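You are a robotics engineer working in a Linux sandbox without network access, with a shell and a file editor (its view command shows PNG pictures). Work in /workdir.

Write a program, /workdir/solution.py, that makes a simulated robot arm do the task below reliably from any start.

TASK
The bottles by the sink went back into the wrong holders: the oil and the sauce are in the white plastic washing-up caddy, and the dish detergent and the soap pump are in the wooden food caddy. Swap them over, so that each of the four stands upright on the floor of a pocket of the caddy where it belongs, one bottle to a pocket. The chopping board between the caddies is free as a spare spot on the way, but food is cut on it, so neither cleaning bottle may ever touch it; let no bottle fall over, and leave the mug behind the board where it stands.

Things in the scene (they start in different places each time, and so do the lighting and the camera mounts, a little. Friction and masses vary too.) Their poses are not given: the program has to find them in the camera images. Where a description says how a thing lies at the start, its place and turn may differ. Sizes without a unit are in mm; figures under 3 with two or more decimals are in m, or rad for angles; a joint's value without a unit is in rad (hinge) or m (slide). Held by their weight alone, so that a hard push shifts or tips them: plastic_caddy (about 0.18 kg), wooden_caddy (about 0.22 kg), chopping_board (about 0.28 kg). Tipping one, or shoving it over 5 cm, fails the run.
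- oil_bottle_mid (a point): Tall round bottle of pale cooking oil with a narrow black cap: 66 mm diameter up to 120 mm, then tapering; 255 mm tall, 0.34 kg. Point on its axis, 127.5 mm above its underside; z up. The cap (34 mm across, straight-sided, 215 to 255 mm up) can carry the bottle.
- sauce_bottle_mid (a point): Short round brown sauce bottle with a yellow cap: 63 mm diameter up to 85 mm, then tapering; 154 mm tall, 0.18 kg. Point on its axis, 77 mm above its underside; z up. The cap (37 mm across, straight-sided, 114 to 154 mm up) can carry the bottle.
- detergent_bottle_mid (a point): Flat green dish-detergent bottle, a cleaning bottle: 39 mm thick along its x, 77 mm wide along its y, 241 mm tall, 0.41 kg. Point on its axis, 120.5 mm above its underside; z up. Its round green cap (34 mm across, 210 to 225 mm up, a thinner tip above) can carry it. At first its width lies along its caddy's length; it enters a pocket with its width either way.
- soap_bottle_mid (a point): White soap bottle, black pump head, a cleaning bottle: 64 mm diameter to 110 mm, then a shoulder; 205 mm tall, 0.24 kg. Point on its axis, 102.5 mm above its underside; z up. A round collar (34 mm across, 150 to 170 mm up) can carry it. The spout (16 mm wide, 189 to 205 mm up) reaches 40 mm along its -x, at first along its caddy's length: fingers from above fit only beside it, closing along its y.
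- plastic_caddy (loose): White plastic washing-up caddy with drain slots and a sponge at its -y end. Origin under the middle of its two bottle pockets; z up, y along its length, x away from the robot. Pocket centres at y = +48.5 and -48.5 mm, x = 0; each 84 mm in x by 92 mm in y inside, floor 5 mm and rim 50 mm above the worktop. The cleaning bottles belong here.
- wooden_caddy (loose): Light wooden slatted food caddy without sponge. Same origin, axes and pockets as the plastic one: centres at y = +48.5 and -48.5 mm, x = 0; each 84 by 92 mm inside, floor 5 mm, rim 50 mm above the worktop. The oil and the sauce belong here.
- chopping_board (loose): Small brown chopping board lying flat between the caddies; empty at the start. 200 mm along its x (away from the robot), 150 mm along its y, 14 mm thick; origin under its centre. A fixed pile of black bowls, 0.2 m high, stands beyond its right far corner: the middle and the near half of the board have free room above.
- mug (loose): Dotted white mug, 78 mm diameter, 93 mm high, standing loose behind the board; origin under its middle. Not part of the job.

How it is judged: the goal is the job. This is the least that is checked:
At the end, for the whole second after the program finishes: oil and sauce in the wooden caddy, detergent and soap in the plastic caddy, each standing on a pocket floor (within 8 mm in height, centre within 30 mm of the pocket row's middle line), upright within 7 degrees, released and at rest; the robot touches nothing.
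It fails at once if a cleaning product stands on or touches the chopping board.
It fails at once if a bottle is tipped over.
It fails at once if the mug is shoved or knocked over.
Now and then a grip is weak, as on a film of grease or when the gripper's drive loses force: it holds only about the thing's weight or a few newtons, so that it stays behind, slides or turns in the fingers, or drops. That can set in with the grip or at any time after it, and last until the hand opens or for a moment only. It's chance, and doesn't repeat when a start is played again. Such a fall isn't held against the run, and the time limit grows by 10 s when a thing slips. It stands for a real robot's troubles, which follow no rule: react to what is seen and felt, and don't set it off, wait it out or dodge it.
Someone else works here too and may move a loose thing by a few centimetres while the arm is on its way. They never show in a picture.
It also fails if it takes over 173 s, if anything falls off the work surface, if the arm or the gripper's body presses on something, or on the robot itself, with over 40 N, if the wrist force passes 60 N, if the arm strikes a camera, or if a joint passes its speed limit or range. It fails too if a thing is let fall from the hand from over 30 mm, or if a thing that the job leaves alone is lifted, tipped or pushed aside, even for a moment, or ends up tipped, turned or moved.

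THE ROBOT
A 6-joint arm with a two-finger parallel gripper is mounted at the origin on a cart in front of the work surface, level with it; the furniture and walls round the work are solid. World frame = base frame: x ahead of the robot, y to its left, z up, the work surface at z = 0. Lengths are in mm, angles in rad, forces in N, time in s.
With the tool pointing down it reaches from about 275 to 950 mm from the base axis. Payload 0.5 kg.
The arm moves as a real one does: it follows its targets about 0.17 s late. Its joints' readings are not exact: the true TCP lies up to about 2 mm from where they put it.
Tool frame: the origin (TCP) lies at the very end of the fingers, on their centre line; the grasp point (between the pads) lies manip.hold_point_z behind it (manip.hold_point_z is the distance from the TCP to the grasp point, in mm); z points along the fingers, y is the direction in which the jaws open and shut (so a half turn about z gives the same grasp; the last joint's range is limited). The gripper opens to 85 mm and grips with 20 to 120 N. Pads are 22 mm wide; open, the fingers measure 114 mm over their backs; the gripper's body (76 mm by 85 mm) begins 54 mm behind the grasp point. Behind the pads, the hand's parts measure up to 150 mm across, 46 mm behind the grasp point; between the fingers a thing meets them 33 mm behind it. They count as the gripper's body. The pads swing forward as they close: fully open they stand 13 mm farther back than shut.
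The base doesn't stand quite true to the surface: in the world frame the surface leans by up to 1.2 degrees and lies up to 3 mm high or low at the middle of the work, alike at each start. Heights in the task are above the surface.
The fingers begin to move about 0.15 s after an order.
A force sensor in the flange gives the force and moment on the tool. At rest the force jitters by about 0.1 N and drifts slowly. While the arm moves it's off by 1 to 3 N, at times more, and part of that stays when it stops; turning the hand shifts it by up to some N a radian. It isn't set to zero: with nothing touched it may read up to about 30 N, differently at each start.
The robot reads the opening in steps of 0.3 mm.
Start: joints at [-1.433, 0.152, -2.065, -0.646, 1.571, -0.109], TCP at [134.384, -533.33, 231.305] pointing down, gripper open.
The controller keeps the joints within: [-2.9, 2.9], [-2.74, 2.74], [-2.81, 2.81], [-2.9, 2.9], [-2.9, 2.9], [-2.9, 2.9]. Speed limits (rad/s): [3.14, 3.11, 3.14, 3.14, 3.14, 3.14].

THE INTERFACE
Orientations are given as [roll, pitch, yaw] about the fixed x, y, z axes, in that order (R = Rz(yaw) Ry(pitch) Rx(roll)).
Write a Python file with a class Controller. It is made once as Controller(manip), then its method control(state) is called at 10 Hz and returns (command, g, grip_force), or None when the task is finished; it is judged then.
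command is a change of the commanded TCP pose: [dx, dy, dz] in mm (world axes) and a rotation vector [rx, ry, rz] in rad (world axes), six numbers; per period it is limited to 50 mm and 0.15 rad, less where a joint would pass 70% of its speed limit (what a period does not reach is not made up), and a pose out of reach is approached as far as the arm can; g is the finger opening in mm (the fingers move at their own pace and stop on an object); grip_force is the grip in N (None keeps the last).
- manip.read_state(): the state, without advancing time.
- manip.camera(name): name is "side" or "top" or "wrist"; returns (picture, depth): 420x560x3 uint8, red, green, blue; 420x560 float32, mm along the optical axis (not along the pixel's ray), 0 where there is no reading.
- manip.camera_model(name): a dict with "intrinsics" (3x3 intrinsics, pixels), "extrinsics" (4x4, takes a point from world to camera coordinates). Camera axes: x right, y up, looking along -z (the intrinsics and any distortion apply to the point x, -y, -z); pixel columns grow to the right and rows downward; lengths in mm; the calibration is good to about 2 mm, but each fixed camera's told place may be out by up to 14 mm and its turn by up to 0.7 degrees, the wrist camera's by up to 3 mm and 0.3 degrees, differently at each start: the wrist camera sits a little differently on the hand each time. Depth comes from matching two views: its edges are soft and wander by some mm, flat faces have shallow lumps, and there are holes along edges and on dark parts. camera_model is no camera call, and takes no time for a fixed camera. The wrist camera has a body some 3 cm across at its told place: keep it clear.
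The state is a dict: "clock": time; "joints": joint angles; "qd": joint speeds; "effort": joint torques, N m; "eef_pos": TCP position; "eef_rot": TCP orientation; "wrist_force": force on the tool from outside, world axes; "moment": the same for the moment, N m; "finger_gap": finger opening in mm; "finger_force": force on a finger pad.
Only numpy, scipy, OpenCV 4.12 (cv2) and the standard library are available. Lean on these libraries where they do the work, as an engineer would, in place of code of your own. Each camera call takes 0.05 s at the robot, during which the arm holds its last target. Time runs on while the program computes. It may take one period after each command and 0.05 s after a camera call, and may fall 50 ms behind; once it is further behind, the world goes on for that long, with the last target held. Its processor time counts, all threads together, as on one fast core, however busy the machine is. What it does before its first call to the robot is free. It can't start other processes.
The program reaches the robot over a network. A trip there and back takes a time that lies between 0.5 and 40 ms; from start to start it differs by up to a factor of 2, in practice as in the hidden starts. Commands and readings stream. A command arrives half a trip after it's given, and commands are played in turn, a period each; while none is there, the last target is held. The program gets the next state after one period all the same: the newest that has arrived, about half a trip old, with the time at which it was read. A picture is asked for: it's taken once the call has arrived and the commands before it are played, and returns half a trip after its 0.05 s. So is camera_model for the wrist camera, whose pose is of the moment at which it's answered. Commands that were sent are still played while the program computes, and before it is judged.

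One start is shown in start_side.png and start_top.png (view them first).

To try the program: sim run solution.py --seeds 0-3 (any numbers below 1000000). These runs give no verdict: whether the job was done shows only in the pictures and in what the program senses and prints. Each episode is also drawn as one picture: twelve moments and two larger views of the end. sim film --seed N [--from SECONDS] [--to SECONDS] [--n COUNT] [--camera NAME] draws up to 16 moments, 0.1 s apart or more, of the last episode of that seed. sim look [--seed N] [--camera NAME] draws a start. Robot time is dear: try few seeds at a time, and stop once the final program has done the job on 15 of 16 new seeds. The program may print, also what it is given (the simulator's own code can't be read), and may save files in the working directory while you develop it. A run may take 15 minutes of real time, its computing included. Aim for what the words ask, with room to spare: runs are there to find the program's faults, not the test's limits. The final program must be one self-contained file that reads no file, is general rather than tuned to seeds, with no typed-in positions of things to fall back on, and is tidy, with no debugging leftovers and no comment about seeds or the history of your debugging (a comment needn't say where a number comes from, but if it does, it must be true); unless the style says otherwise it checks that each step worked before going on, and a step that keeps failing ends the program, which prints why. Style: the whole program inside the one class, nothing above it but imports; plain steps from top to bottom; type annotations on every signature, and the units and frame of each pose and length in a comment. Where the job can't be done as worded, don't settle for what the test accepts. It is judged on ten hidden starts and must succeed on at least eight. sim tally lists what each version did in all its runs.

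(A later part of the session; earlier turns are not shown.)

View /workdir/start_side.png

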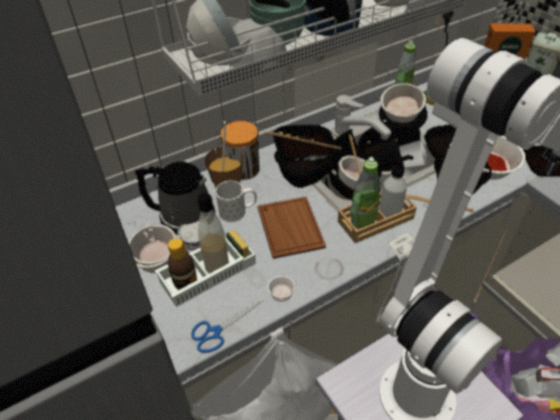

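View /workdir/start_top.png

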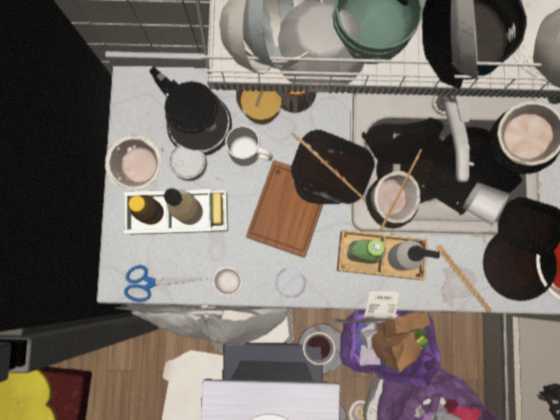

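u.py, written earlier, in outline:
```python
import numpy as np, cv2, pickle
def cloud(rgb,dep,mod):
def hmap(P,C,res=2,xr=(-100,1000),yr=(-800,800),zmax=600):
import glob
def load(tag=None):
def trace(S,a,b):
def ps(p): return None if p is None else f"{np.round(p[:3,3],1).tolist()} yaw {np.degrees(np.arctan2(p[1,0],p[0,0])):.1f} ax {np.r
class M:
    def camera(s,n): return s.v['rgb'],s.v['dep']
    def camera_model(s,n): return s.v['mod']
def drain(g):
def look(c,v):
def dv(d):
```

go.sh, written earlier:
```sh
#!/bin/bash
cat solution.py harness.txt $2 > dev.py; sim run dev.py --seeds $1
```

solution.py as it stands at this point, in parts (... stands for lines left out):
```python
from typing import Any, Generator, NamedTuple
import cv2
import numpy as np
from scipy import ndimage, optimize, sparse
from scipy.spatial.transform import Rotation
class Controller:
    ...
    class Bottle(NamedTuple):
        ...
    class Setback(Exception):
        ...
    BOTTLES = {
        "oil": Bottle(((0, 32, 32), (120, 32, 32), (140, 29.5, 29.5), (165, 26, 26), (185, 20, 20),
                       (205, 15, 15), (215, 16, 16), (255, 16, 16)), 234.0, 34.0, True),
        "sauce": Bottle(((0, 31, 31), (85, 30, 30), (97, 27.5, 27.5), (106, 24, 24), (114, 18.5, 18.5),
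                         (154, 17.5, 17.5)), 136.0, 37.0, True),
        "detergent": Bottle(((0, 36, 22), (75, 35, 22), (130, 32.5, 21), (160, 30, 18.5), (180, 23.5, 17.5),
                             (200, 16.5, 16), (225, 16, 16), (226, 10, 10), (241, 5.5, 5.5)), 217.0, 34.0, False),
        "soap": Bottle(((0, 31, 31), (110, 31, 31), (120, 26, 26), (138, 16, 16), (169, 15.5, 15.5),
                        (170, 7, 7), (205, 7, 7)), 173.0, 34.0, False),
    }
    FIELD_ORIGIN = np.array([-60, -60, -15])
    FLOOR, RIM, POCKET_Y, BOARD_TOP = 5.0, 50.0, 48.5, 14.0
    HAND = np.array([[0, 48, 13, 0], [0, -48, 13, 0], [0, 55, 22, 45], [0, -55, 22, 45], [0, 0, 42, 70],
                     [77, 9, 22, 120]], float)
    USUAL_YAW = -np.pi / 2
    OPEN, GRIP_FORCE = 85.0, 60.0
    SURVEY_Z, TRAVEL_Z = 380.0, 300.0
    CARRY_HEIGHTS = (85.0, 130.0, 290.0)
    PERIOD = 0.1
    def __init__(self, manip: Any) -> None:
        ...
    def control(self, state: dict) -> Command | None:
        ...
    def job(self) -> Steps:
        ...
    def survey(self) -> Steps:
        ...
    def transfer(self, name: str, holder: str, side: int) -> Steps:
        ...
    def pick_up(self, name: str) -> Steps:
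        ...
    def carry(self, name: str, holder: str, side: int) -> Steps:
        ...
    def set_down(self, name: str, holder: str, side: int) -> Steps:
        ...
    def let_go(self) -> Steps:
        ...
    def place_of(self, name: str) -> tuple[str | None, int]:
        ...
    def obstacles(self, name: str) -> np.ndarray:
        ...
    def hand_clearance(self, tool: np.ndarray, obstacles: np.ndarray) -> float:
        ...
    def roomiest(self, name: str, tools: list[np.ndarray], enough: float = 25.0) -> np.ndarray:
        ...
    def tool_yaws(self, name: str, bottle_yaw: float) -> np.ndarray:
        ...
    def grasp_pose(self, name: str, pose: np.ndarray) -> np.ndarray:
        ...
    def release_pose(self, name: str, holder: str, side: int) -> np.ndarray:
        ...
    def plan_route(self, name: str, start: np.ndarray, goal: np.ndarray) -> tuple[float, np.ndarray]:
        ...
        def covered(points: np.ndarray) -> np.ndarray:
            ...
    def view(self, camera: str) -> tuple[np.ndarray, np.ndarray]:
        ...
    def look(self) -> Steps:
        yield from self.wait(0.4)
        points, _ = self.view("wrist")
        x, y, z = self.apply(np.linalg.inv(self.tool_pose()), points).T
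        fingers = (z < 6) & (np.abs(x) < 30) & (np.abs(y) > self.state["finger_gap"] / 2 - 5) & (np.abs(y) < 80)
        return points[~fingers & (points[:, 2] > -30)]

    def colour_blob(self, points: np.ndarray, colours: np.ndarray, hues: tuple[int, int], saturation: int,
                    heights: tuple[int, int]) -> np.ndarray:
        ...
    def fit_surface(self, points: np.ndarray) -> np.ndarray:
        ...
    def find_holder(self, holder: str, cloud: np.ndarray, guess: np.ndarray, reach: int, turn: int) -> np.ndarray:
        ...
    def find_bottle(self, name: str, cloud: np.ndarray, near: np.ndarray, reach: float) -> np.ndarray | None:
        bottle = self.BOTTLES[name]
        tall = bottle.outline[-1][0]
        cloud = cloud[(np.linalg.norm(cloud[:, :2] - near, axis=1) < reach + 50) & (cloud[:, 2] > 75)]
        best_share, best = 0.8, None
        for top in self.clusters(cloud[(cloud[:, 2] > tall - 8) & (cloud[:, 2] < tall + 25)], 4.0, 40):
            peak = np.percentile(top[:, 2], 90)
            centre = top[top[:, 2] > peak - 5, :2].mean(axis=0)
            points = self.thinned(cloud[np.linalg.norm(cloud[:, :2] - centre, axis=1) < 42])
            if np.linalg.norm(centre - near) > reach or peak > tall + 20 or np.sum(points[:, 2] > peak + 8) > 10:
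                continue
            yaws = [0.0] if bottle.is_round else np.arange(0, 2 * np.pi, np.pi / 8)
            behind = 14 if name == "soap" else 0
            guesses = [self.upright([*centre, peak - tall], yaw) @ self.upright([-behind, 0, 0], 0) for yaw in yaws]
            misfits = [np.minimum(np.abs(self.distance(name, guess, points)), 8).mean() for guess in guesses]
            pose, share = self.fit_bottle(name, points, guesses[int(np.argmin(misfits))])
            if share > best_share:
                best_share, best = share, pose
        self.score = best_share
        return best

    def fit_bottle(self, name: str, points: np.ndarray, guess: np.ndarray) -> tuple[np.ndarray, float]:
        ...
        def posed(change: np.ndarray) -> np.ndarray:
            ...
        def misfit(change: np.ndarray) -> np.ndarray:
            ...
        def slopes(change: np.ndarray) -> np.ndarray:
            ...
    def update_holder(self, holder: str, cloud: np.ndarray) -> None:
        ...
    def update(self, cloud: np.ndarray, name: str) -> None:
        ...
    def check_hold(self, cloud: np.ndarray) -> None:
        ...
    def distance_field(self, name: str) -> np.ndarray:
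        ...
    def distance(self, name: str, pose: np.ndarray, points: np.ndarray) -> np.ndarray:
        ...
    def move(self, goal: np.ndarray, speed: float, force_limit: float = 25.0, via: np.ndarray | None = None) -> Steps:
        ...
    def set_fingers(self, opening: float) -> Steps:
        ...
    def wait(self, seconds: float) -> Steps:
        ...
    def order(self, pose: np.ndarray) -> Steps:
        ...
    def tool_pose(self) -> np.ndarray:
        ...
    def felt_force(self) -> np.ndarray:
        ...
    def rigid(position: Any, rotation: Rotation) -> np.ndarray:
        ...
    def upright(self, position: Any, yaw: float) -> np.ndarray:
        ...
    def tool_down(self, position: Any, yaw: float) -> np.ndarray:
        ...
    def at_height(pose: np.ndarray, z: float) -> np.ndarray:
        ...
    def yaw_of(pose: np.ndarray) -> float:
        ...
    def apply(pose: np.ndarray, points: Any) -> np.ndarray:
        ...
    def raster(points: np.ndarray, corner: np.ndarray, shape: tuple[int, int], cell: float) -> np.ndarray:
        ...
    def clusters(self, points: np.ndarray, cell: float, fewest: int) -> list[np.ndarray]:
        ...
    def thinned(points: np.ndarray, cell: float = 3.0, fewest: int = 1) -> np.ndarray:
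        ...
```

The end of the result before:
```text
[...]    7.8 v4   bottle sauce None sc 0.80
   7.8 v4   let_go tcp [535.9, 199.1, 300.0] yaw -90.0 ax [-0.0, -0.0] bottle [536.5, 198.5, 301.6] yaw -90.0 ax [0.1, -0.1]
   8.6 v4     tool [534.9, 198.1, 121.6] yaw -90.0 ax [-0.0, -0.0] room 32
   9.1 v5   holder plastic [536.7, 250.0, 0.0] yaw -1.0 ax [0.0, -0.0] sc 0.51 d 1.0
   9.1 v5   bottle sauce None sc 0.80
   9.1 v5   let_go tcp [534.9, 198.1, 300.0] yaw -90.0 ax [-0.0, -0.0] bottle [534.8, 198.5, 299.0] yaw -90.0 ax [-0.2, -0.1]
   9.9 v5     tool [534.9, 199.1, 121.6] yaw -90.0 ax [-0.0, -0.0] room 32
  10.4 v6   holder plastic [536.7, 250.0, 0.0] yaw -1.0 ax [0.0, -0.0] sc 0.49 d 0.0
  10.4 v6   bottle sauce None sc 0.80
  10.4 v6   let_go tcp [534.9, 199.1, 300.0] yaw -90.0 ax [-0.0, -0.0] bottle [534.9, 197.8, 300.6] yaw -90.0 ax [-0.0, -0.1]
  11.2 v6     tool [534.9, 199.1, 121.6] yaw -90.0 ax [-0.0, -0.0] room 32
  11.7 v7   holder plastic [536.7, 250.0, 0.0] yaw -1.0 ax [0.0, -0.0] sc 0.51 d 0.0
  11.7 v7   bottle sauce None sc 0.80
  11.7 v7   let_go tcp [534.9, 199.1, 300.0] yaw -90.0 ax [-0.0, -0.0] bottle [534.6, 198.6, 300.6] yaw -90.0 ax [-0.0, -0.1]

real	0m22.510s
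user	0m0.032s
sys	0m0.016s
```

```bash
cd /workdir; python3 - <<'E'
from u import *
S,V=load()
import solution
c=solution.Controller(M());c.surface=S[-1][3]
P=look(c,V[4]);q=P[abs(P[:,0]-535)<25]
im=np.zeros((900,1200,3),np.uint8);k=(q[:,1]>80)&(q[:,1]<379)&(q[:,2]>0)&(q[:,2]<299);q=q[k]
im[(899-q[:,2]*3).astype(int),((380-q[:,1])*3).astype(int)]=255
d=cv2.resize(dv(V[4]['dep'])[120:420,210:343],(400,900),interpolation=0);im[:,800:]=d
cv2.imwrite('pics/a.png',im)
E
```

View /workdir/pics/a.png

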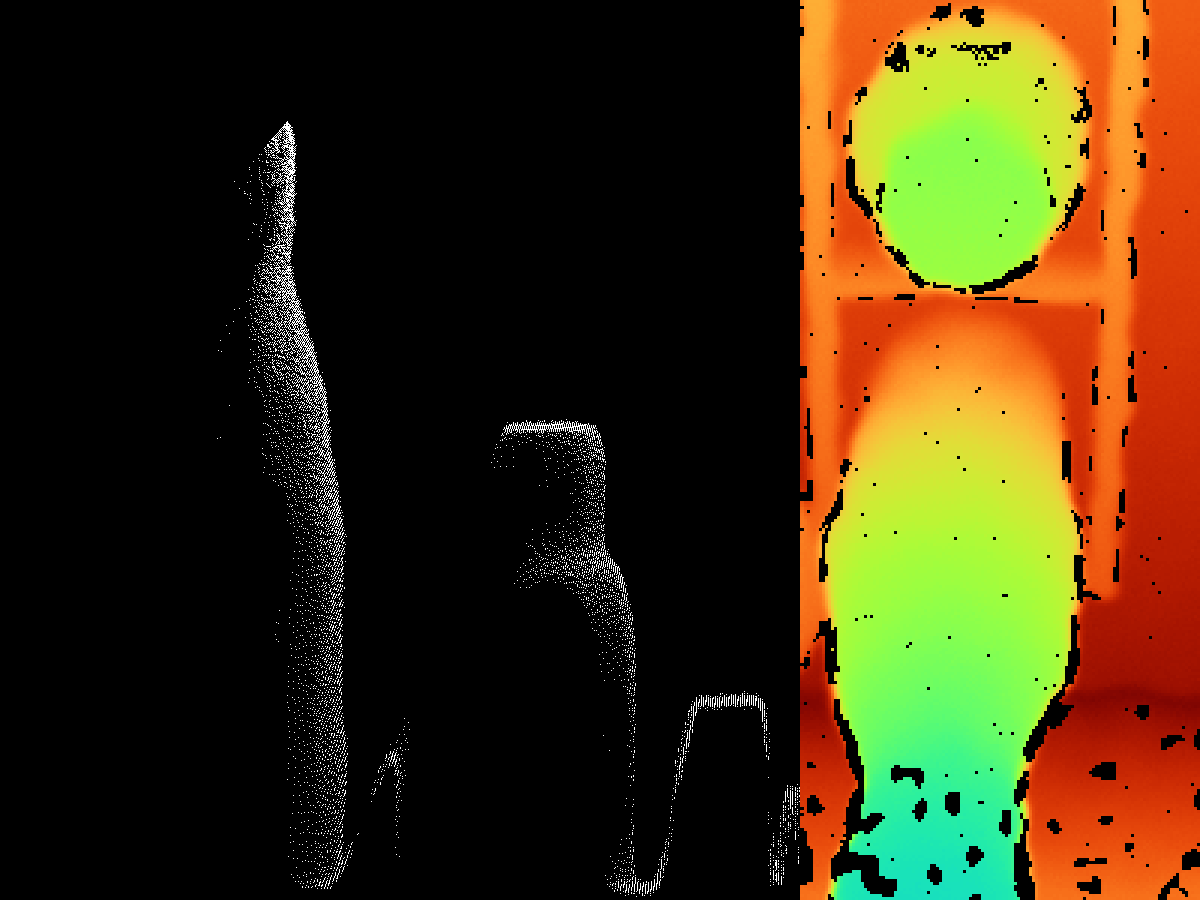

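```bash
cd /workdir; python3 - <<'E'
s=open('solution.py').read()
def rep(a,b):
    global s
    assert s.count(a)==1,a
    s=s.replace(a,b)
rep(''' or np.sum(points[:, 2] > peak + 8) > 10:''',''':''')
rep('''(z < 6) & (np.abs(x) < 30) & (np.abs(y) > self.state["finger_gap"] / 2 - 5) & (np.abs(y) < 80)''','''(z < 10) & (np.abs(x) < 35) & (np.abs(y) > self.state["finger_gap"] / 2 - 5) & (np.abs(y) < 85)''')
open('solution.py','w').write(s)
E
time ./go.sh 0-0; cat $(ls -t data/r*.txt | head -1)
```

```text
seed 0: ran (83.23 s, 2.62 s of it while the program computed)
  peaks (forces smoothed over 0.04 s; joint_speed as a share of its limit): {'wrist_N': 10.26, 'joint_speed': 0.25}
  printed:
    LOG /workdir/data/r217870737
    Done: all four bottles were seen standing in their own caddies.
seed 0 drawn, picture: /workdir/pics/film_15_0.png
1 run
   6.1 v3   holder wooden [414.9, -237.7, 0.0] yaw 0.0 ax [0.0, 0.0] sc 0.40 d 62.0
   6.1 v3   holder board [466.8, -21.8, 0.0] yaw 4.5 ax [0.0, 0.0] sc 0.86 d 32.3
   6.1 v3   holder plastic [537.7, 250.0, 0.0] yaw -1.0 ax [0.0, -0.0] sc 0.48 d 58.3
   6.1 v3   bottle oil [540.1, 298.5, 4.8] yaw -0.1 ax [-0.1, 0.1] sc 1.00
   6.1 v3   bottle sauce [535.6, 197.3, 4.3] yaw -0.7 ax [0.1, 0.8] sc 1.00
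   6.1 v3   bottle detergent [412.8, -192.0, 5.6] yaw 91.3 ax [-0.3, -0.4] sc 0.99
   6.1 v3   bottle soap [412.6, -283.5, 5.9] yaw -91.9 ax [0.0, -0.1] sc 0.97
   6.1 v3 TRANSFER ('sauce', 'board', 0)
   6.1 v3     tool [535.9, 199.1, 121.6] yaw -90.0 ax [-0.0, -0.0] room 32
   7.8 v4   holder plastic [536.7, 250.0, 0.0] yaw -1.0 ax [0.0, -0.0] sc 0.50 d 1.0
   7.8 v4   bottle sauce [535.3, 198.6, 3.2] yaw 0.4 ax [-0.1, -0.6] sc 0.99
   7.8 v4     tool [535.0, 197.3, 120.5] yaw -90.0 ax [-0.0, -0.0] room 33
   9.5 v5   holder plastic [535.7, 249.0, 0.0] yaw -1.0 ax [0.0, -0.0] sc 0.48 d 1.4
   9.5 v5   bottle sauce [534.6, 195.6, 3.2] yaw -0.5 ax [0.2, 0.3] sc 0.98
   9.5 v5     tool [535.1, 196.3, 120.5] yaw -90.0 ax [-0.0, -0.0] room 33
  11.3 v5     tool [445.1, -8.8, 132.3] yaw -90.0 ax [0.3, 0.2] room 53
  11.3 v5   route sauce h 85.0 [[536, 186], [503, 139], [464, 89], [455, 39]]
  12.5 v6   hold sauce [0.1, 0.0, 118.3] yaw -89.5 ax [-0.2, -0.3] -> [-0.9, 1.2, 117.6] yaw -90.9 ax [0.2, -0.2] sc 1.00 gap 35.8
  14.4 v7   hold sauce [-0.9, 1.2, 117.6] yaw -90.9 ax [0.2, -0.2] -> [-0.7, 1.4, 118.1] yaw -90.7 ax [0.3, -0.2] sc 1.00 gap 35.8
  14.4 v7   holder board [465.8, -23.8, 0.0] yaw 4.5 ax [0.0, 0.0] sc 0.76 d 2.2
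  14.4 v7     tool [445.6, -10.6, 132.1] yaw -90.0 ax [0.2, -0.3] room 52
  17.9 v7   let_go tcp [445.6, -10.6, 131.2] yaw -90.0 ax [0.2, -0.3] bottle [445.8, -11.4, 13.1] yaw 0.7 ax [-0.1, 0.1]
  20.0 v8   holder board [466.8, -22.8, 0.0] yaw 4.5 ax [0.0, 0.0] sc 0.81 d 1.4
  20.0 v8   bottle sauce [447.6, -9.2, 14.2] yaw 0.3 ax [0.1, -0.2] sc 0.98
  20.0 v8 TRANSFER ('detergent', 'plastic', -1)
  20.0 v8     tool [411.9, -193.6, 203.9] yaw -88.7 ax [-0.0, -0.0] room 63
  21.6 v9   holder wooden [413.9, -237.7, 0.0] yaw 0.0 ax [0.0, 0.0] sc 0.34 d 1.0
  21.6 v9   bottle detergent [413.2, -193.7, 5.8] yaw 90.3 ax [-0.6, 0.0] sc 0.98
  21.6 v9     tool [410.9, -193.7, 204.1] yaw -89.7 ax [-0.0, -0.0] room 64
  22.7 v10   holder wooden [413.9, -236.7, 0.0] yaw 0.0 ax [0.0, 0.0] sc 0.37 d 1.0
  22.7 v10   bottle detergent [409.9, -194.0, 5.3] yaw 94.2 ax [0.1, 0.0] sc 0.98
  22.7 v10     tool [410.2, -193.9, 203.6] yaw -85.8 ax [-0.0, -0.0] room 64
  24.6 v10     tool [534.2, 199.7, 204.5] yaw -91.0 ax [0.2, -0.2] room 41
  24.6 v10   route detergent h 85.0 [[412, -179], [388, -131], [355, -81], [348, -31], [348, 19], [362, 69], [408, 119], [458, 165], [507, 177]]
  25.8 v11   hold detergent [-1.4, 0.0, 199.5] yaw 180.0 ax [0.2, -0.2] -> [0.4, -1.2, 199.3] yaw -177.5 ax [-0.1, 0.6] sc 1.00 gap 31.8
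  29.0 v12   hold detergent [0.4, -1.2, 199.3] yaw -177.5 ax [-0.1, 0.6] -> [-0.1, -0.7, 199.5] yaw -178.3 ax [-0.1, 0.4] sc 1.00 gap 31.8
  29.0 v12   holder plastic [535.7, 248.0, 0.0] yaw 0.0 ax [0.0, 0.0] sc 0.35 d 1.0
  29.0 v12     tool [536.3, 199.2, 204.5] yaw -90.0 ax [-0.4, 0.1] room 41
  33.1 v12   let_go tcp [536.3, 199.2, 203.7] yaw -90.0 ax [-0.4, 0.1] bottle [537.3, 199.0, 4.1] yaw 88.3 ax [-0.2, 0.0]
  34.9 v13   holder plastic [536.7, 249.0, 0.0] yaw -0.5 ax [0.0, -0.0] sc 0.50 d 1.4
  34.9 v13   bottle detergent [538.1, 199.9, 4.7] yaw 87.3 ax [-0.3, -0.0] sc 0.99
  34.9 v13 TRANSFER ('oil', 'wooden', 1)
  34.9 v13     tool [538.4, 298.0, 220.1] yaw -90.0 ax [-0.0, -0.0] room 50
  36.3 v14   holder plastic [535.7, 251.0, 0.0] yaw -1.0 ax [0.0, -0.0] sc 0.40 d 2.2
  36.3 v14   bottle oil [539.6, 298.6, 3.8] yaw 0.7 ax [-0.2, -0.1] sc 0.99
  36.3 v14     tool [538.9, 298.3, 219.1] yaw -90.0 ax [-0.0, -0.0] room 50
  37.4 v15   holder plastic [535.7, 251.0, 0.0] yaw -1.0 ax [0.0, -0.0] sc 0.37 d 0.0
  37.4 v15   bottle oil [538.2, 298.2, 3.6] yaw -0.6 ax [0.2, -0.0] sc 0.99
  37.4 v15     tool [538.9, 298.1, 218.9] yaw -90.0 ax [-0.0, -0.0] room 49
  39.3 v15     tool [413.1, -188.5, 221.3] yaw -90.0 ax [0.2, -0.1] room 61
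  39.3 v15   route oil h 85.0 [[528, 301], [481, 307], [431, 269], [382, 219], [366, 169], [366, 119], [360, 69], [351, 19], [351, -31], [360, -81], [395, -131]]
  40.5 v16   hold oil [-0.7, 0.0, 216.3] yaw -89.4 ax [0.1, -0.2] -> [-0.7, 0.1, 216.7] yaw -89.7 ax [0.2, 0.3] sc 1.00 gap 33.0
  44.2 v17   hold oil [-0.7, 0.1, 216.7] yaw -89.7 ax [0.2, 0.3] -> [-0.6, 0.1, 216.4] yaw -93.4 ax [0.2, 0.2] sc 1.00 gap 33.0
  44.2 v17   holder wooden [413.9, -236.7, 0.0] yaw 0.0 ax [0.0, 0.0] sc 0.26 d 0.0
  44.2 v17     tool [415.0, -187.8, 221.4] yaw -90.0 ax [-0.2, -0.2] room 59
  48.1 v17   let_go tcp [415.0, -187.8, 221.1] yaw -90.0 ax [-0.2, -0.2] bottle [415.5, -190.1, 4.7] yaw 3.4 ax [-0.1, 0.2]
  49.8 v18   holder wooden [414.9, -237.7, 0.0] yaw 0.0 ax [0.0, 0.0] sc 0.31 d 1.4
  49.8 v18   bottle oil [416.4, -188.8, 5.7] yaw 0.1 ax [-0.4, 0.1] sc 0.99
  49.8 v18 TRANSFER ('soap', 'plastic', 1)
  49.8 v18     tool [412.7, -283.8, 160.2] yaw -91.9 ax [-0.0, 0.0] room 37
  51.1 v19   holder wooden [414.9, -236.7, 0.0] yaw 0.0 ax [0.0, 0.0] sc 0.42 d 1.0
  51.1 v19   bottle soap [412.6, -286.5, 5.6] yaw -92.1 ax [-0.2, 0.9] sc 0.96
  51.1 v19     tool [412.0, -283.7, 159.8] yaw -92.1 ax [-0.0, 0.0] room 38
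  52.4 v20   holder wooden [413.9, -237.7, 0.0] yaw 0.0 ax [0.0, 0.0] sc 0.42 d 1.4
  52.4 v20   bottle soap [411.4, -286.9, 5.1] yaw -89.2 ax [-0.0, 0.8] sc 0.97
  52.4 v20     tool [411.2, -284.6, 159.4] yaw -89.2 ax [-0.0, -0.0] room 37
  54.5 v20     tool [536.3, 298.8, 160.5] yaw -91.0 ax [0.1, 0.6] room 37
  54.5 v20   route soap h 85.0 [[408, -293], [364, -295], [326, -247], [309, -197], [317, -147], [349, -97], [350, -47], [349, 3], [356, 53], [385, 103], [422, 153], [424, 203], [430, 253], [469, 299], [518, 305]]
  55.7 v21   hold soap [0.8, 0.0, 155.5] yaw -0.0 ax [-0.6, -0.1] -> [0.9, 0.8, 155.4] yaw 0.1 ax [0.0, -0.1] sc 0.99 gap 30.9
  60.1 v22   hold soap [0.9, 0.8, 155.4] yaw 0.1 ax [0.0, -0.1] -> [0.9, 0.2, 155.6] yaw -0.8 ax [-0.2, 0.1] sc 0.99 gap 30.9
  60.1 v22   holder plastic [535.7, 251.0, 0.0] yaw -1.5 ax [0.0, -0.0] sc 0.33 d 0.0
  60.1 v22     tool [537.5, 299.8, 160.6] yaw -91.5 ax [-0.1, 0.2] room 35
  64.2 v22   let_go tcp [537.5, 299.8, 159.1] yaw -91.5 ax [-0.1, 0.2] bottle [538.4, 299.3, 3.5] yaw -90.7 ax [-0.2, 0.0]
  66.2 v23   holder plastic [535.7, 251.0, 0.0] yaw -0.5 ax [0.0, -0.0] sc 0.43 d 0.0
  66.2 v23   bottle soap [537.8, 300.1, 4.2] yaw -94.8 ax [0.3, 0.3] sc 0.96
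  66.2 v23 TRANSFER ('sauce', 'wooden', -1)
  66.2 v23     tool [447.8, -9.7, 131.5] yaw -90.0 ax [-0.0, -0.0] room 55
  68.2 v24   holder board [465.8, -22.8, 0.0] yaw 5.0 ax [0.0, 0.0] sc 0.82 d 1.0
  68.2 v24   bottle sauce [445.4, -9.7, 13.5] yaw -0.5 ax [0.9, -0.1] sc 0.99
  68.2 v24     tool [447.5, -9.9, 130.8] yaw -90.0 ax [-0.0, -0.0] room 55
  69.7 v25   holder board [465.8, -23.8, 0.0] yaw 4.5 ax [0.0, 0.0] sc 0.81 d 1.0
  69.7 v25   bottle sauce [446.3, -10.9, 13.1] yaw -3.5 ax [0.1, 0.1] sc 0.98
  69.7 v25     tool [446.6, -10.5, 130.4] yaw -90.0 ax [-0.0, -0.0] room 51
  71.6 v25     tool [413.4, -286.8, 123.4] yaw -90.0 ax [0.2, 0.0] room 30
  71.6 v25   route sauce h 85.0 [[434, -21], [386, -64], [336, -109], [302, -159], [305, -209], [333, -259], [376, -303]]
  72.8 v26   hold sauce [-0.6, 0.0, 118.4] yaw -86.5 ax [-0.0, -0.2] -> [-0.3, 0.8, 118.5] yaw -85.8 ax [0.3, -0.1] sc 1.00 gap 35.8
  75.6 v27   hold sauce [-0.3, 0.8, 118.5] yaw -85.8 ax [0.3, -0.1] -> [0.0, 0.6, 118.4] yaw -87.0 ax [0.1, -0.0] sc 1.00 gap 35.8
  75.6 v27   holder wooden [412.9, -236.7, 0.0] yaw 1.0 ax [0.0, 0.0] sc 0.22 d 1.4
  75.6 v27     tool [414.3, -285.0, 123.4] yaw -90.0 ax [0.0, -0.1] room 29
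  79.5 v27   let_go tcp [414.3, -285.0, 123.3] yaw -90.0 ax [0.0, -0.1] bottle [415.0, -286.7, 4.9] yaw -2.9 ax [-0.1, 0.3]
  81.7 v28   holder wooden [414.9, -236.7, 0.0] yaw 0.0 ax [0.0, 0.0] sc 0.41 d 2.0
  81.7 v28   bottle sauce [416.1, -285.3, 5.6] yaw 0.7 ax [0.1, 0.1] sc 0.98

real	1m51.311s
user	0m0.045s
sys	0m0.000s
```

View /workdir/pics/film_15_0.png

```bash
cd /workdir; python3 - <<'E'
from u import *
S,V=load();trace(S,53.2,55.3);print();trace(S,62.6,65.4)
sheet(V,[12,17,22,27])
E
```

View /workdir/pics/a.png

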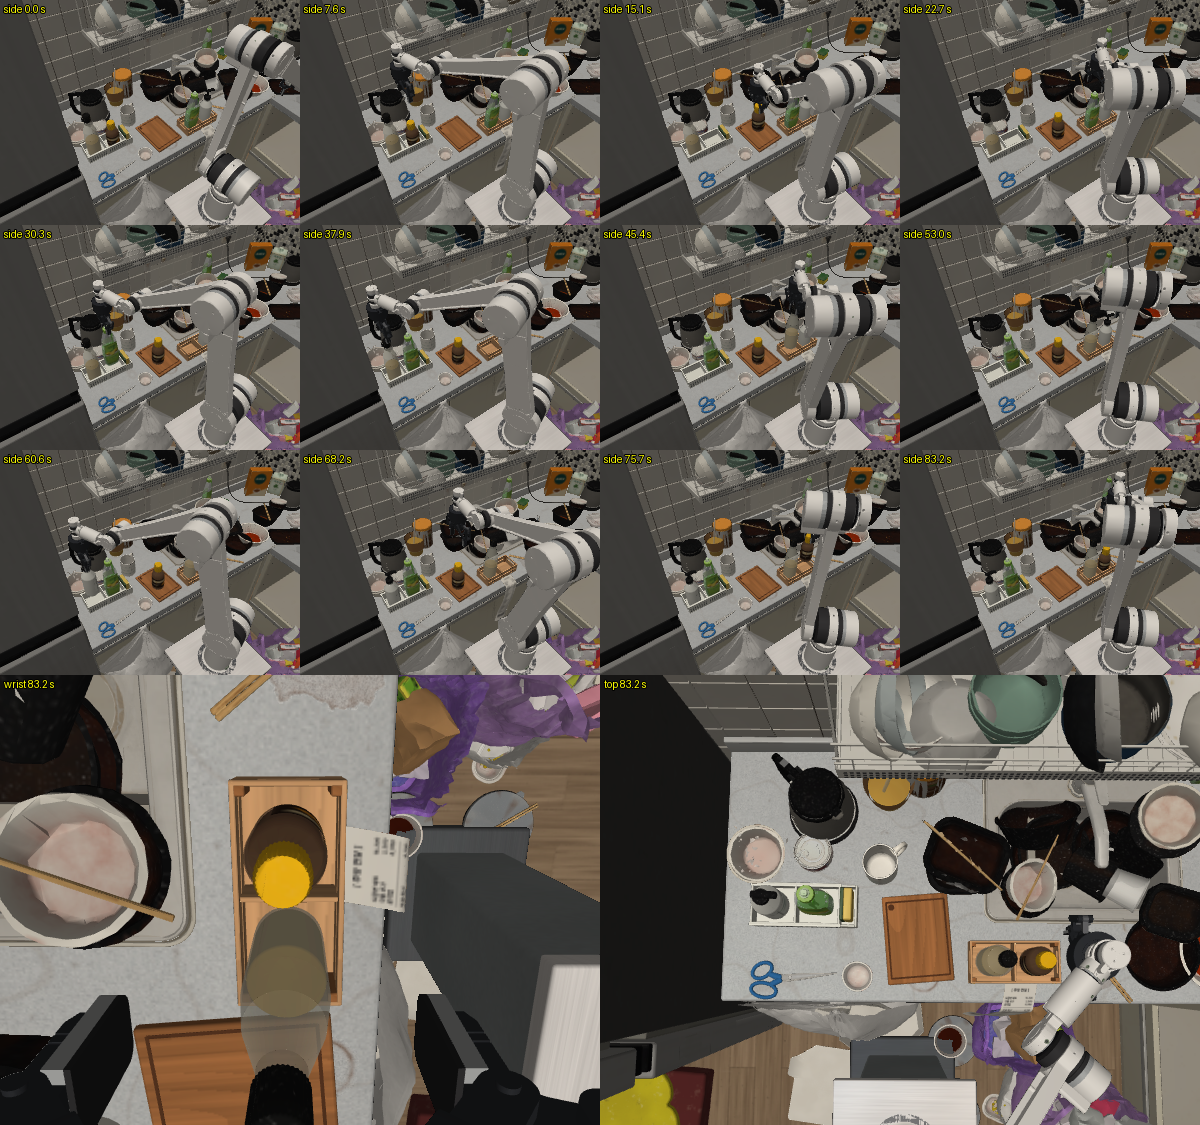

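```text
53.21 pos [ 412.9 -285.1  209.7] tz 191.4 F [  7.    6.8 -12.4] M [ 0.28 -0.11  0.08] gap 85.1 ff 0.0 None
53.31 pos [ 412.9 -285.2  203.6] tz 185.1 F [  6.1   7.3 -12.7] M [ 0.29 -0.11  0.08] gap 85.1 ff 0.0 None
53.41 pos [ 412.9 -285.2  197.4] tz 178.8 F [  5.9   7.6 -12.5] M [ 0.28 -0.09  0.08] gap 85.1 ff 0.0 None
53.51 pos [ 412.8 -285.2  191.2] tz 172.5 F [  6.5   6.9 -13.1] M [ 0.29 -0.12  0.08] gap 85.1 ff 0.0 None
53.61 pos [ 412.8 -285.2  184.9] tz 166.1 F [  6.1   7.3 -13.3] M [ 0.3  -0.11  0.08] gap 85.1 ff 0.0 None
53.71 pos [ 412.8 -285.2  178.6] tz 166.1 F [  5.9   7.5 -13.3] M [ 0.28 -0.1   0.07] gap 85.1 ff 0.0 None
53.81 pos [ 412.7 -285.2  172.3] tz 166.1 F [  6.1   7.4 -13.5] M [ 0.28 -0.1   0.08] gap 85.1 ff 0.0 None
53.91 pos [ 412.3 -284.9  167.5] tz 166.1 F [  6.6   7.4 -13.1] M [ 0.28 -0.11  0.08] gap 85.1 ff 0.0 None
54.01 pos [ 412.4 -285.   166.7] tz 166.1 F [  6.4   7.1 -13.1] M [ 0.28 -0.11  0.08] gap 82.7 ff 0.0 None
54.11 pos [ 412.6 -285.2  166.9] tz 166.1 F [  6.5   7.2 -12.9] M [ 0.28 -0.11  0.08] gap 69.4 ff 0.0 None
54.21 pos [ 412.7 -285.3  166.9] tz 166.1 F [  6.2   7.1 -12.5] M [ 0.29 -0.11  0.08] gap 54.8 ff 0.0 None
54.31 pos [ 412.7 -285.3  166.9] tz 166.1 F [  6.3   7.1 -12.5] M [ 0.29 -0.11  0.08] gap 39.7 ff 0.0 None
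54.41 pos [ 413.1 -285.6  167.4] tz 166.1 F [ 5.6  7.8 -7.7] M [0.44 0.08 0.08] gap 30.9 ff 58.9 None
54.51 pos [ 413.1 -285.6  167.3] tz 171.9 F [ 6.   8.2 -7.4] M [0.47 0.11 0.08] gap 30.9 ff 58.9 soap
54.61 pos [ 413.1 -285.6  167.3] tz 183.5 F [ 5.7  8.5 -7.6] M [0.46 0.1  0.08] gap 30.9 ff 58.9 soap
54.71 pos [ 412.8 -285.2  167.3] tz 195.1 F [ 8.1  7.2 -8.1] M [ 0.18 -0.59  0.08] gap 30.9 ff 59.0 soap
54.81 pos [ 409.4 -282.2  168.8] tz 206.7 F [  6.    7.5 -16.9] M [ 0.33 -0.07  0.08] gap 30.9 ff 59.5 soap
54.91 pos [ 409.7 -282.5  179.7] tz 218.3 F [  6.2   6.8 -16.9] M [ 0.29 -0.1   0.08] gap 30.9 ff 59.6 soap
55.01 pos [ 410.9 -283.6  193. ] tz 229.9 F [  5.9   6.7 -15.6] M [ 0.28 -0.13  0.08] gap 30.9 ff 59.6 soap
55.11 pos [ 411.  -283.7  204.6] tz 241.5 F [  6.4   6.3 -15.6] M [ 0.26 -0.1   0.08] gap 30.9 ff 59.6 soap
55.21 pos [ 411.1 -283.7  215.9] tz 247.2 F [  6.9   7.4 -16.2] M [ 0.31 -0.11  0.08] gap 30.9 ff 59.6 soap

62.62 pos [538.6 299.  173.7] tz 170.8 F [  6.7   7.4 -15.4] M [ 0.29 -0.11  0.08] gap 30.9 ff 59.6 soap
62.73 pos [538.8 299.  172.4] tz 170.2 F [  6.9   6.8 -16. ] M [ 0.29 -0.11  0.08] gap 30.9 ff 59.6 soap
62.83 pos [539.1 299.2 172.3] tz 169.6 F [  6.8   7.3 -15.4] M [ 0.29 -0.12  0.08] gap 30.9 ff 59.6 soap
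62.92 pos [539.1 299.2 171.8] tz 169.0 F [  6.4   7.3 -15.4] M [ 0.3  -0.11  0.08] gap 30.9 ff 59.6 soap
63.02 pos [539.  299.2 171.1] tz 168.4 F [  6.3   7.1 -15.2] M [ 0.29 -0.11  0.08] gap 30.9 ff 59.6 soap
63.12 pos [539.  299.1 170.3] tz 167.8 F [  6.7   6.9 -14.9] M [ 0.29 -0.12  0.09] gap 30.9 ff 59.6 soap
63.23 pos [538.9 299.1 169.6] tz 167.2 F [  6.7   7.4 -15.5] M [ 0.29 -0.12  0.08] gap 30.9 ff 59.6 soap
63.33 pos [538.9 299.1 169.1] tz 166.6 F [  6.7   7.5 -15.2] M [ 0.29 -0.12  0.08] gap 30.9 ff 59.6 soap
63.42 pos [538.9 299.1 168.4] tz 166.0 F [  6.4   7.4 -15. ] M [ 0.3  -0.11  0.08] gap 30.9 ff 59.6 soap
63.52 pos [538.9 299.1 167.8] tz 165.4 F [  6.5   7.1 -15. ] M [ 0.29 -0.12  0.09] gap 30.9 ff 59.6 soap
63.62 pos [538.9 299.1 167.2] tz 164.8 F [  6.8   7.1 -15.3] M [ 0.29 -0.12  0.08] gap 30.9 ff 59.6 soap
63.73 pos [538.9 299.1 166.6] tz 164.2 F [  6.7   7.1 -15.6] M [ 0.29 -0.11  0.08] gap 30.9 ff 59.6 soap
63.83 pos [538.9 299.1 166. ] tz 163.6 F [  6.8   7.2 -15.3] M [ 0.29 -0.12  0.09] gap 30.9 ff 59.6 soap
63.92 pos [538.9 299.1 165.4] tz 163.0 F [  6.5   6.8 -15.3] M [ 0.28 -0.12  0.08] gap 30.9 ff 59.6 soap
64.03 pos [539.2 299.2 165.2] tz 162.4 F [  5.8   6.8 -12. ] M [0.22 0.17 0.09] gap 30.9 ff 59.9 soap
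64.12 pos [539.4 299.4 165.2] tz 165.2 F [ 4.8  6.6 -9.6] M [0.17 0.42 0.09] gap 30.9 ff 60.1 soap
64.22 pos [539.8 299.6 165.2] tz 165.2 F [ 3.8  6.2 -6. ] M [0.11 0.76 0.1 ] gap 30.9 ff 60.5 None
64.33 pos [539.8 299.5 165.2] tz 165.2 F [ 3.5  5.9 -5.6] M [0.11 0.76 0.1 ] gap 30.9 ff 60.5 None
64.42 pos [539.6 299.4 164.9] tz 165.2 F [  6.3   6.7 -15.4] M [ 0.25 -0.05  0.08] gap 33.3 ff 1.7 None
64.53 pos [539.2 299.3 164.6] tz 165.2 F [  6.4   7.4 -13.2] M [ 0.27 -0.1   0.08] gap 47.9 ff 0.0 None
64.62 pos [538.9 299.2 164.4] tz 165.2 F [  6.5   6.8 -12.8] M [ 0.28 -0.11  0.08] gap 62.4 ff 0.0 None
64.72 pos [538.8 299.1 164.3] tz 165.2 F [  6.5   7.2 -13. ] M [ 0.29 -0.12  0.08] gap 76.4 ff 0.0 None
64.83 pos [538.7 299.  164.2] tz 165.2 F [  6.9   7.1 -13. ] M [ 0.29 -0.12  0.08] gap 84.8 ff 0.0 None
64.92 pos [538.6 299.  164.1] tz 171.0 F [  6.5   7.5 -13.2] M [ 0.29 -0.12  0.08] gap 85.1 ff 0.0 None
65.03 pos [538.5 299.  164.2] tz 182.8 F [  6.6   7.3 -13. ] M [ 0.29 -0.13  0.09] gap 85.1 ff 0.0 None
65.12 pos [537.6 298.6 165.7] tz 200.4 F [  6.9   7.1 -13.5] M [ 0.3  -0.14  0.09] gap 85.1 ff 0.0 None
65.22 pos [536.2 297.9 171.2] tz 223.9 F [  6.3   7.  -14.5] M [ 0.29 -0.1   0.08] gap 85.1 ff 0.0 None
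65.33 pos [537.  298.3 184.7] tz 247.4 F [  6.9   6.3 -12.7] M [ 0.29 -0.13  0.08] gap 85.1 ff 0.0 None
```

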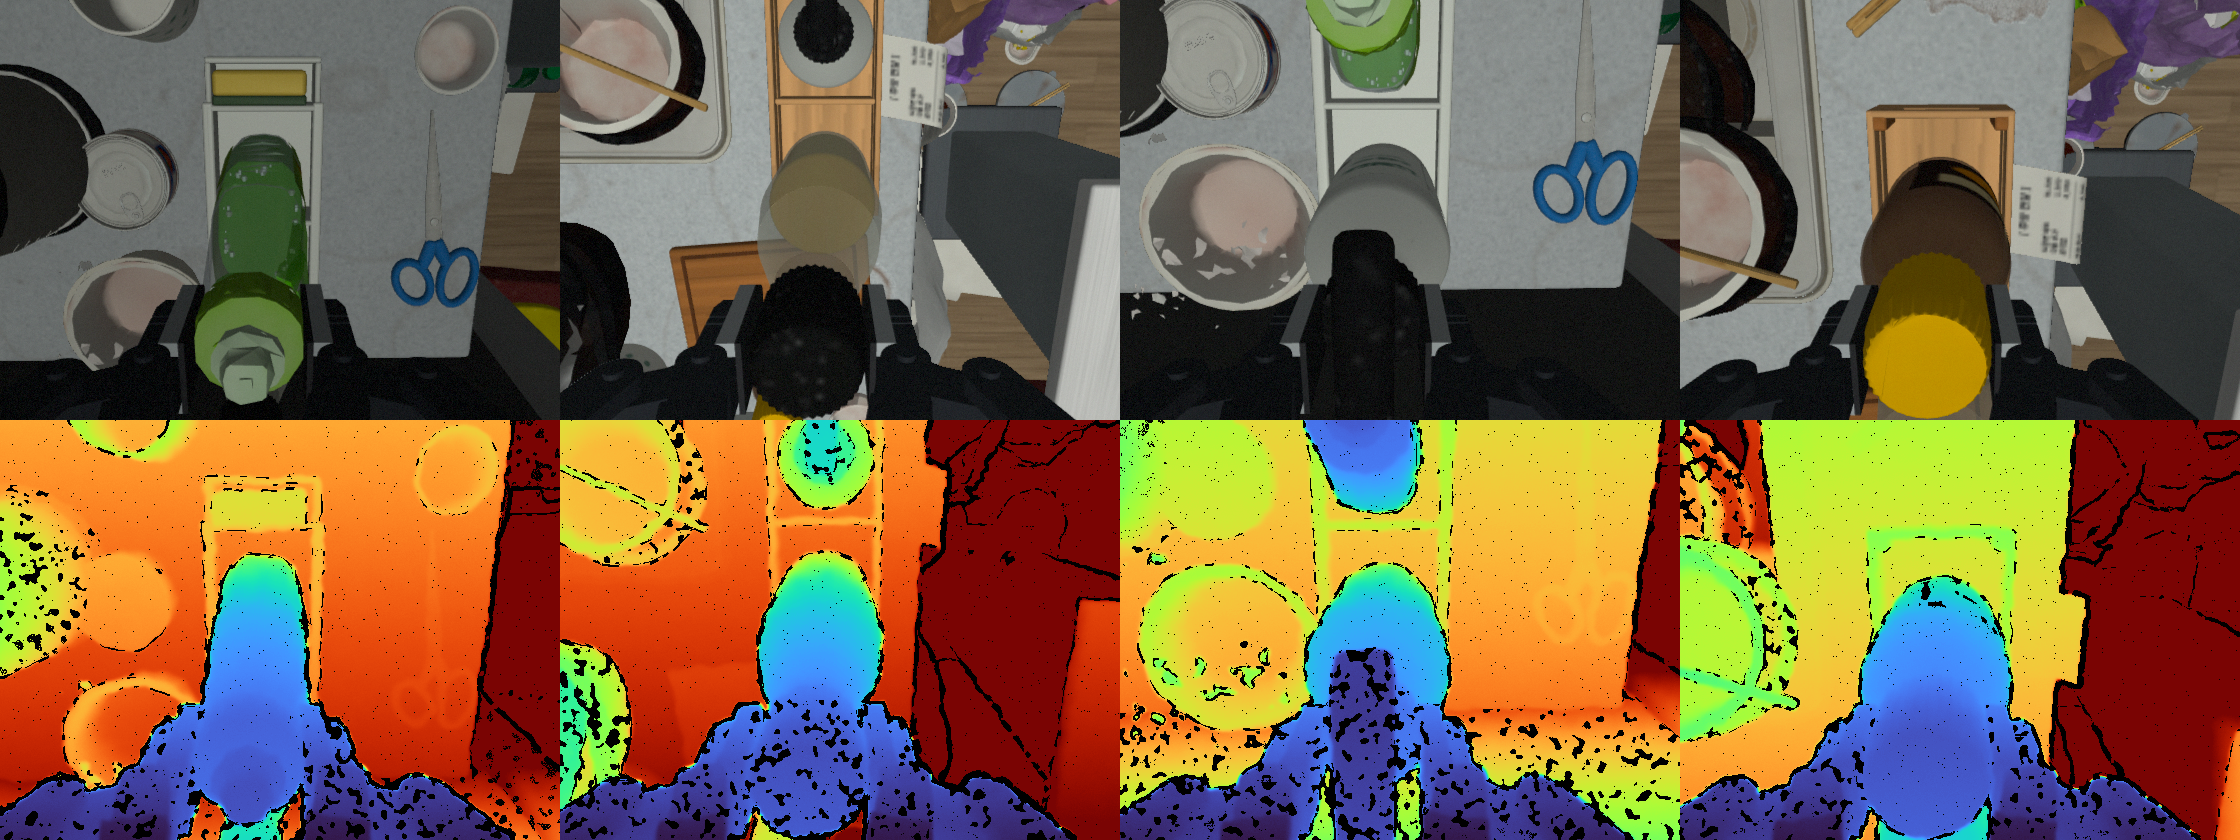

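```bash
cd /workdir; cat > summ.py <<'E'
from u import *
import sys,re
for f in sorted(glob.glob('data/r*.pkl'))[-int(sys.argv[1]):]:
    tag=f[5:-4];S,V=load(tag);print('==',tag,round(S[-1][0]['clock'],1))
    seg=[];cur=None
    for st,r,t,sf,held in S:
        if held and (cur is None): cur=[held,st['clock'],[],[]];seg.append(cur)
        if not held: cur=None
        if cur: cur[2].append(st['finger_gap']);cur[3].append(st['finger_force'])
    print('  ',[f"{h}@{t:.0f} gap {min(g):.1f}-{max(g):.1f} ff {min(ff):.0f}-{max(ff):.0f}" for h,t,g,ff in seg])
    for l in open(f'data/{tag}.txt'):
        m=re.search(r'hold \w+ (\[.*?\]) yaw (\S+) ax (\[.*?\]) -> (\[.*?\]) yaw (\S+) ax (\[.*?\]) sc (\S+)',l)
        if m:
            a,b,c,d=(np.array(eval(m[i])) for i in (1,3,4,6))
            if abs(a[2]-c[2])>2 or abs(d).max()>1.5 or float(m[7])<.9: print('  ',l.strip())
        m=re.search(r'room (\S+)',l)
        if m and float(m[1])<20: print('  ',l.strip())
        m=re.search(r'holder.* sc (\S+) d (\S+)',l)
        if m and (float(m[1])<.2 or (float(m[2])>4 and ' v3 ' not in l)): print('  ',l.strip())
        m=re.search(r'  bottle .* sc (\S+)',l)
        if m and float(m[1])<.92: print('  ',l.strip())
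        m=re.search(r'route (\w+) h (\S+) (.*)',l)
        if m and len(sys.argv)>2: print('  ',l.strip())
E
time ./go.sh 1-4; python3 summ.py 4
```

```text
seed 1: ran (84.42 s, 2.54 s of it while the program computed)
  peaks (forces smoothed over 0.04 s; joint_speed as a share of its limit): {'wrist_N': 9.47, 'joint_speed': 0.29}
  printed:
    LOG /workdir/data/r218007290
    Done: all four bottles were seen standing in their own caddies.
seed 2: ran (81.94 s, 2.57 s of it while the program computed)
  peaks (forces smoothed over 0.04 s; joint_speed as a share of its limit): {'wrist_N': 9.43, 'joint_speed': 0.23}
  printed:
    LOG /workdir/data/r218007430
    Done: all four bottles were seen standing in their own caddies.
seed 3: ran (86.14 s, 2.67 s of it while the program computed)
  peaks (forces smoothed over 0.04 s; joint_speed as a share of its limit): {'wrist_N': 10.64, 'joint_speed': 0.24}
  printed:
    LOG /workdir/data/r218007333
    Done: all four bottles were seen standing in their own caddies.
seed 4: ran (84.79 s, 2.78 s of it while the program computed)
  peaks (forces smoothed over 0.04 s; joint_speed as a share of its limit): {'wrist_N': 9.4, 'joint_speed': 0.24}
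  printed:
    LOG /workdir/data/r218007290
    Done: all four bottles were seen standing in their own caddies.
seed 1 drawn, picture: /workdir/pics/film_19_1.png
seed 2 drawn, picture: /workdir/pics/film_19_2.png
seed 3 drawn, picture: /workdir/pics/film_19_3.png
seed 4 drawn, picture: /workdir/pics/film_19_4.png
4 run
== r217870737 81.7
   ['sauce@11 gap 35.8-35.8 ff 60-61', 'detergent@25 gap 31.8-31.8 ff 59-60', 'oil@39 gap 33.0-33.3 ff 60-61', 'soap@55 gap 30.9-30.9 ff 59-60', 'sauce@72 gap 35.8-35.8 ff 60-61']

real	1m54.719s
user	0m0.034s
sys	0m0.012s
Traceback (most recent call last):
  File "/workdir/summ.py", line 4, in <module>
    tag=f[5:-4];S,V=load(tag);print('==',tag,round(S[-1][0]['clock'],1))
                    ~~~~^^^^^
  File "/workdir/u.py", line 23, in load
    try: r=pickle.load(h)
           ~~~~~~~~~~~^^^
_pickle.UnpicklingError: invalid load key, ';'.
```

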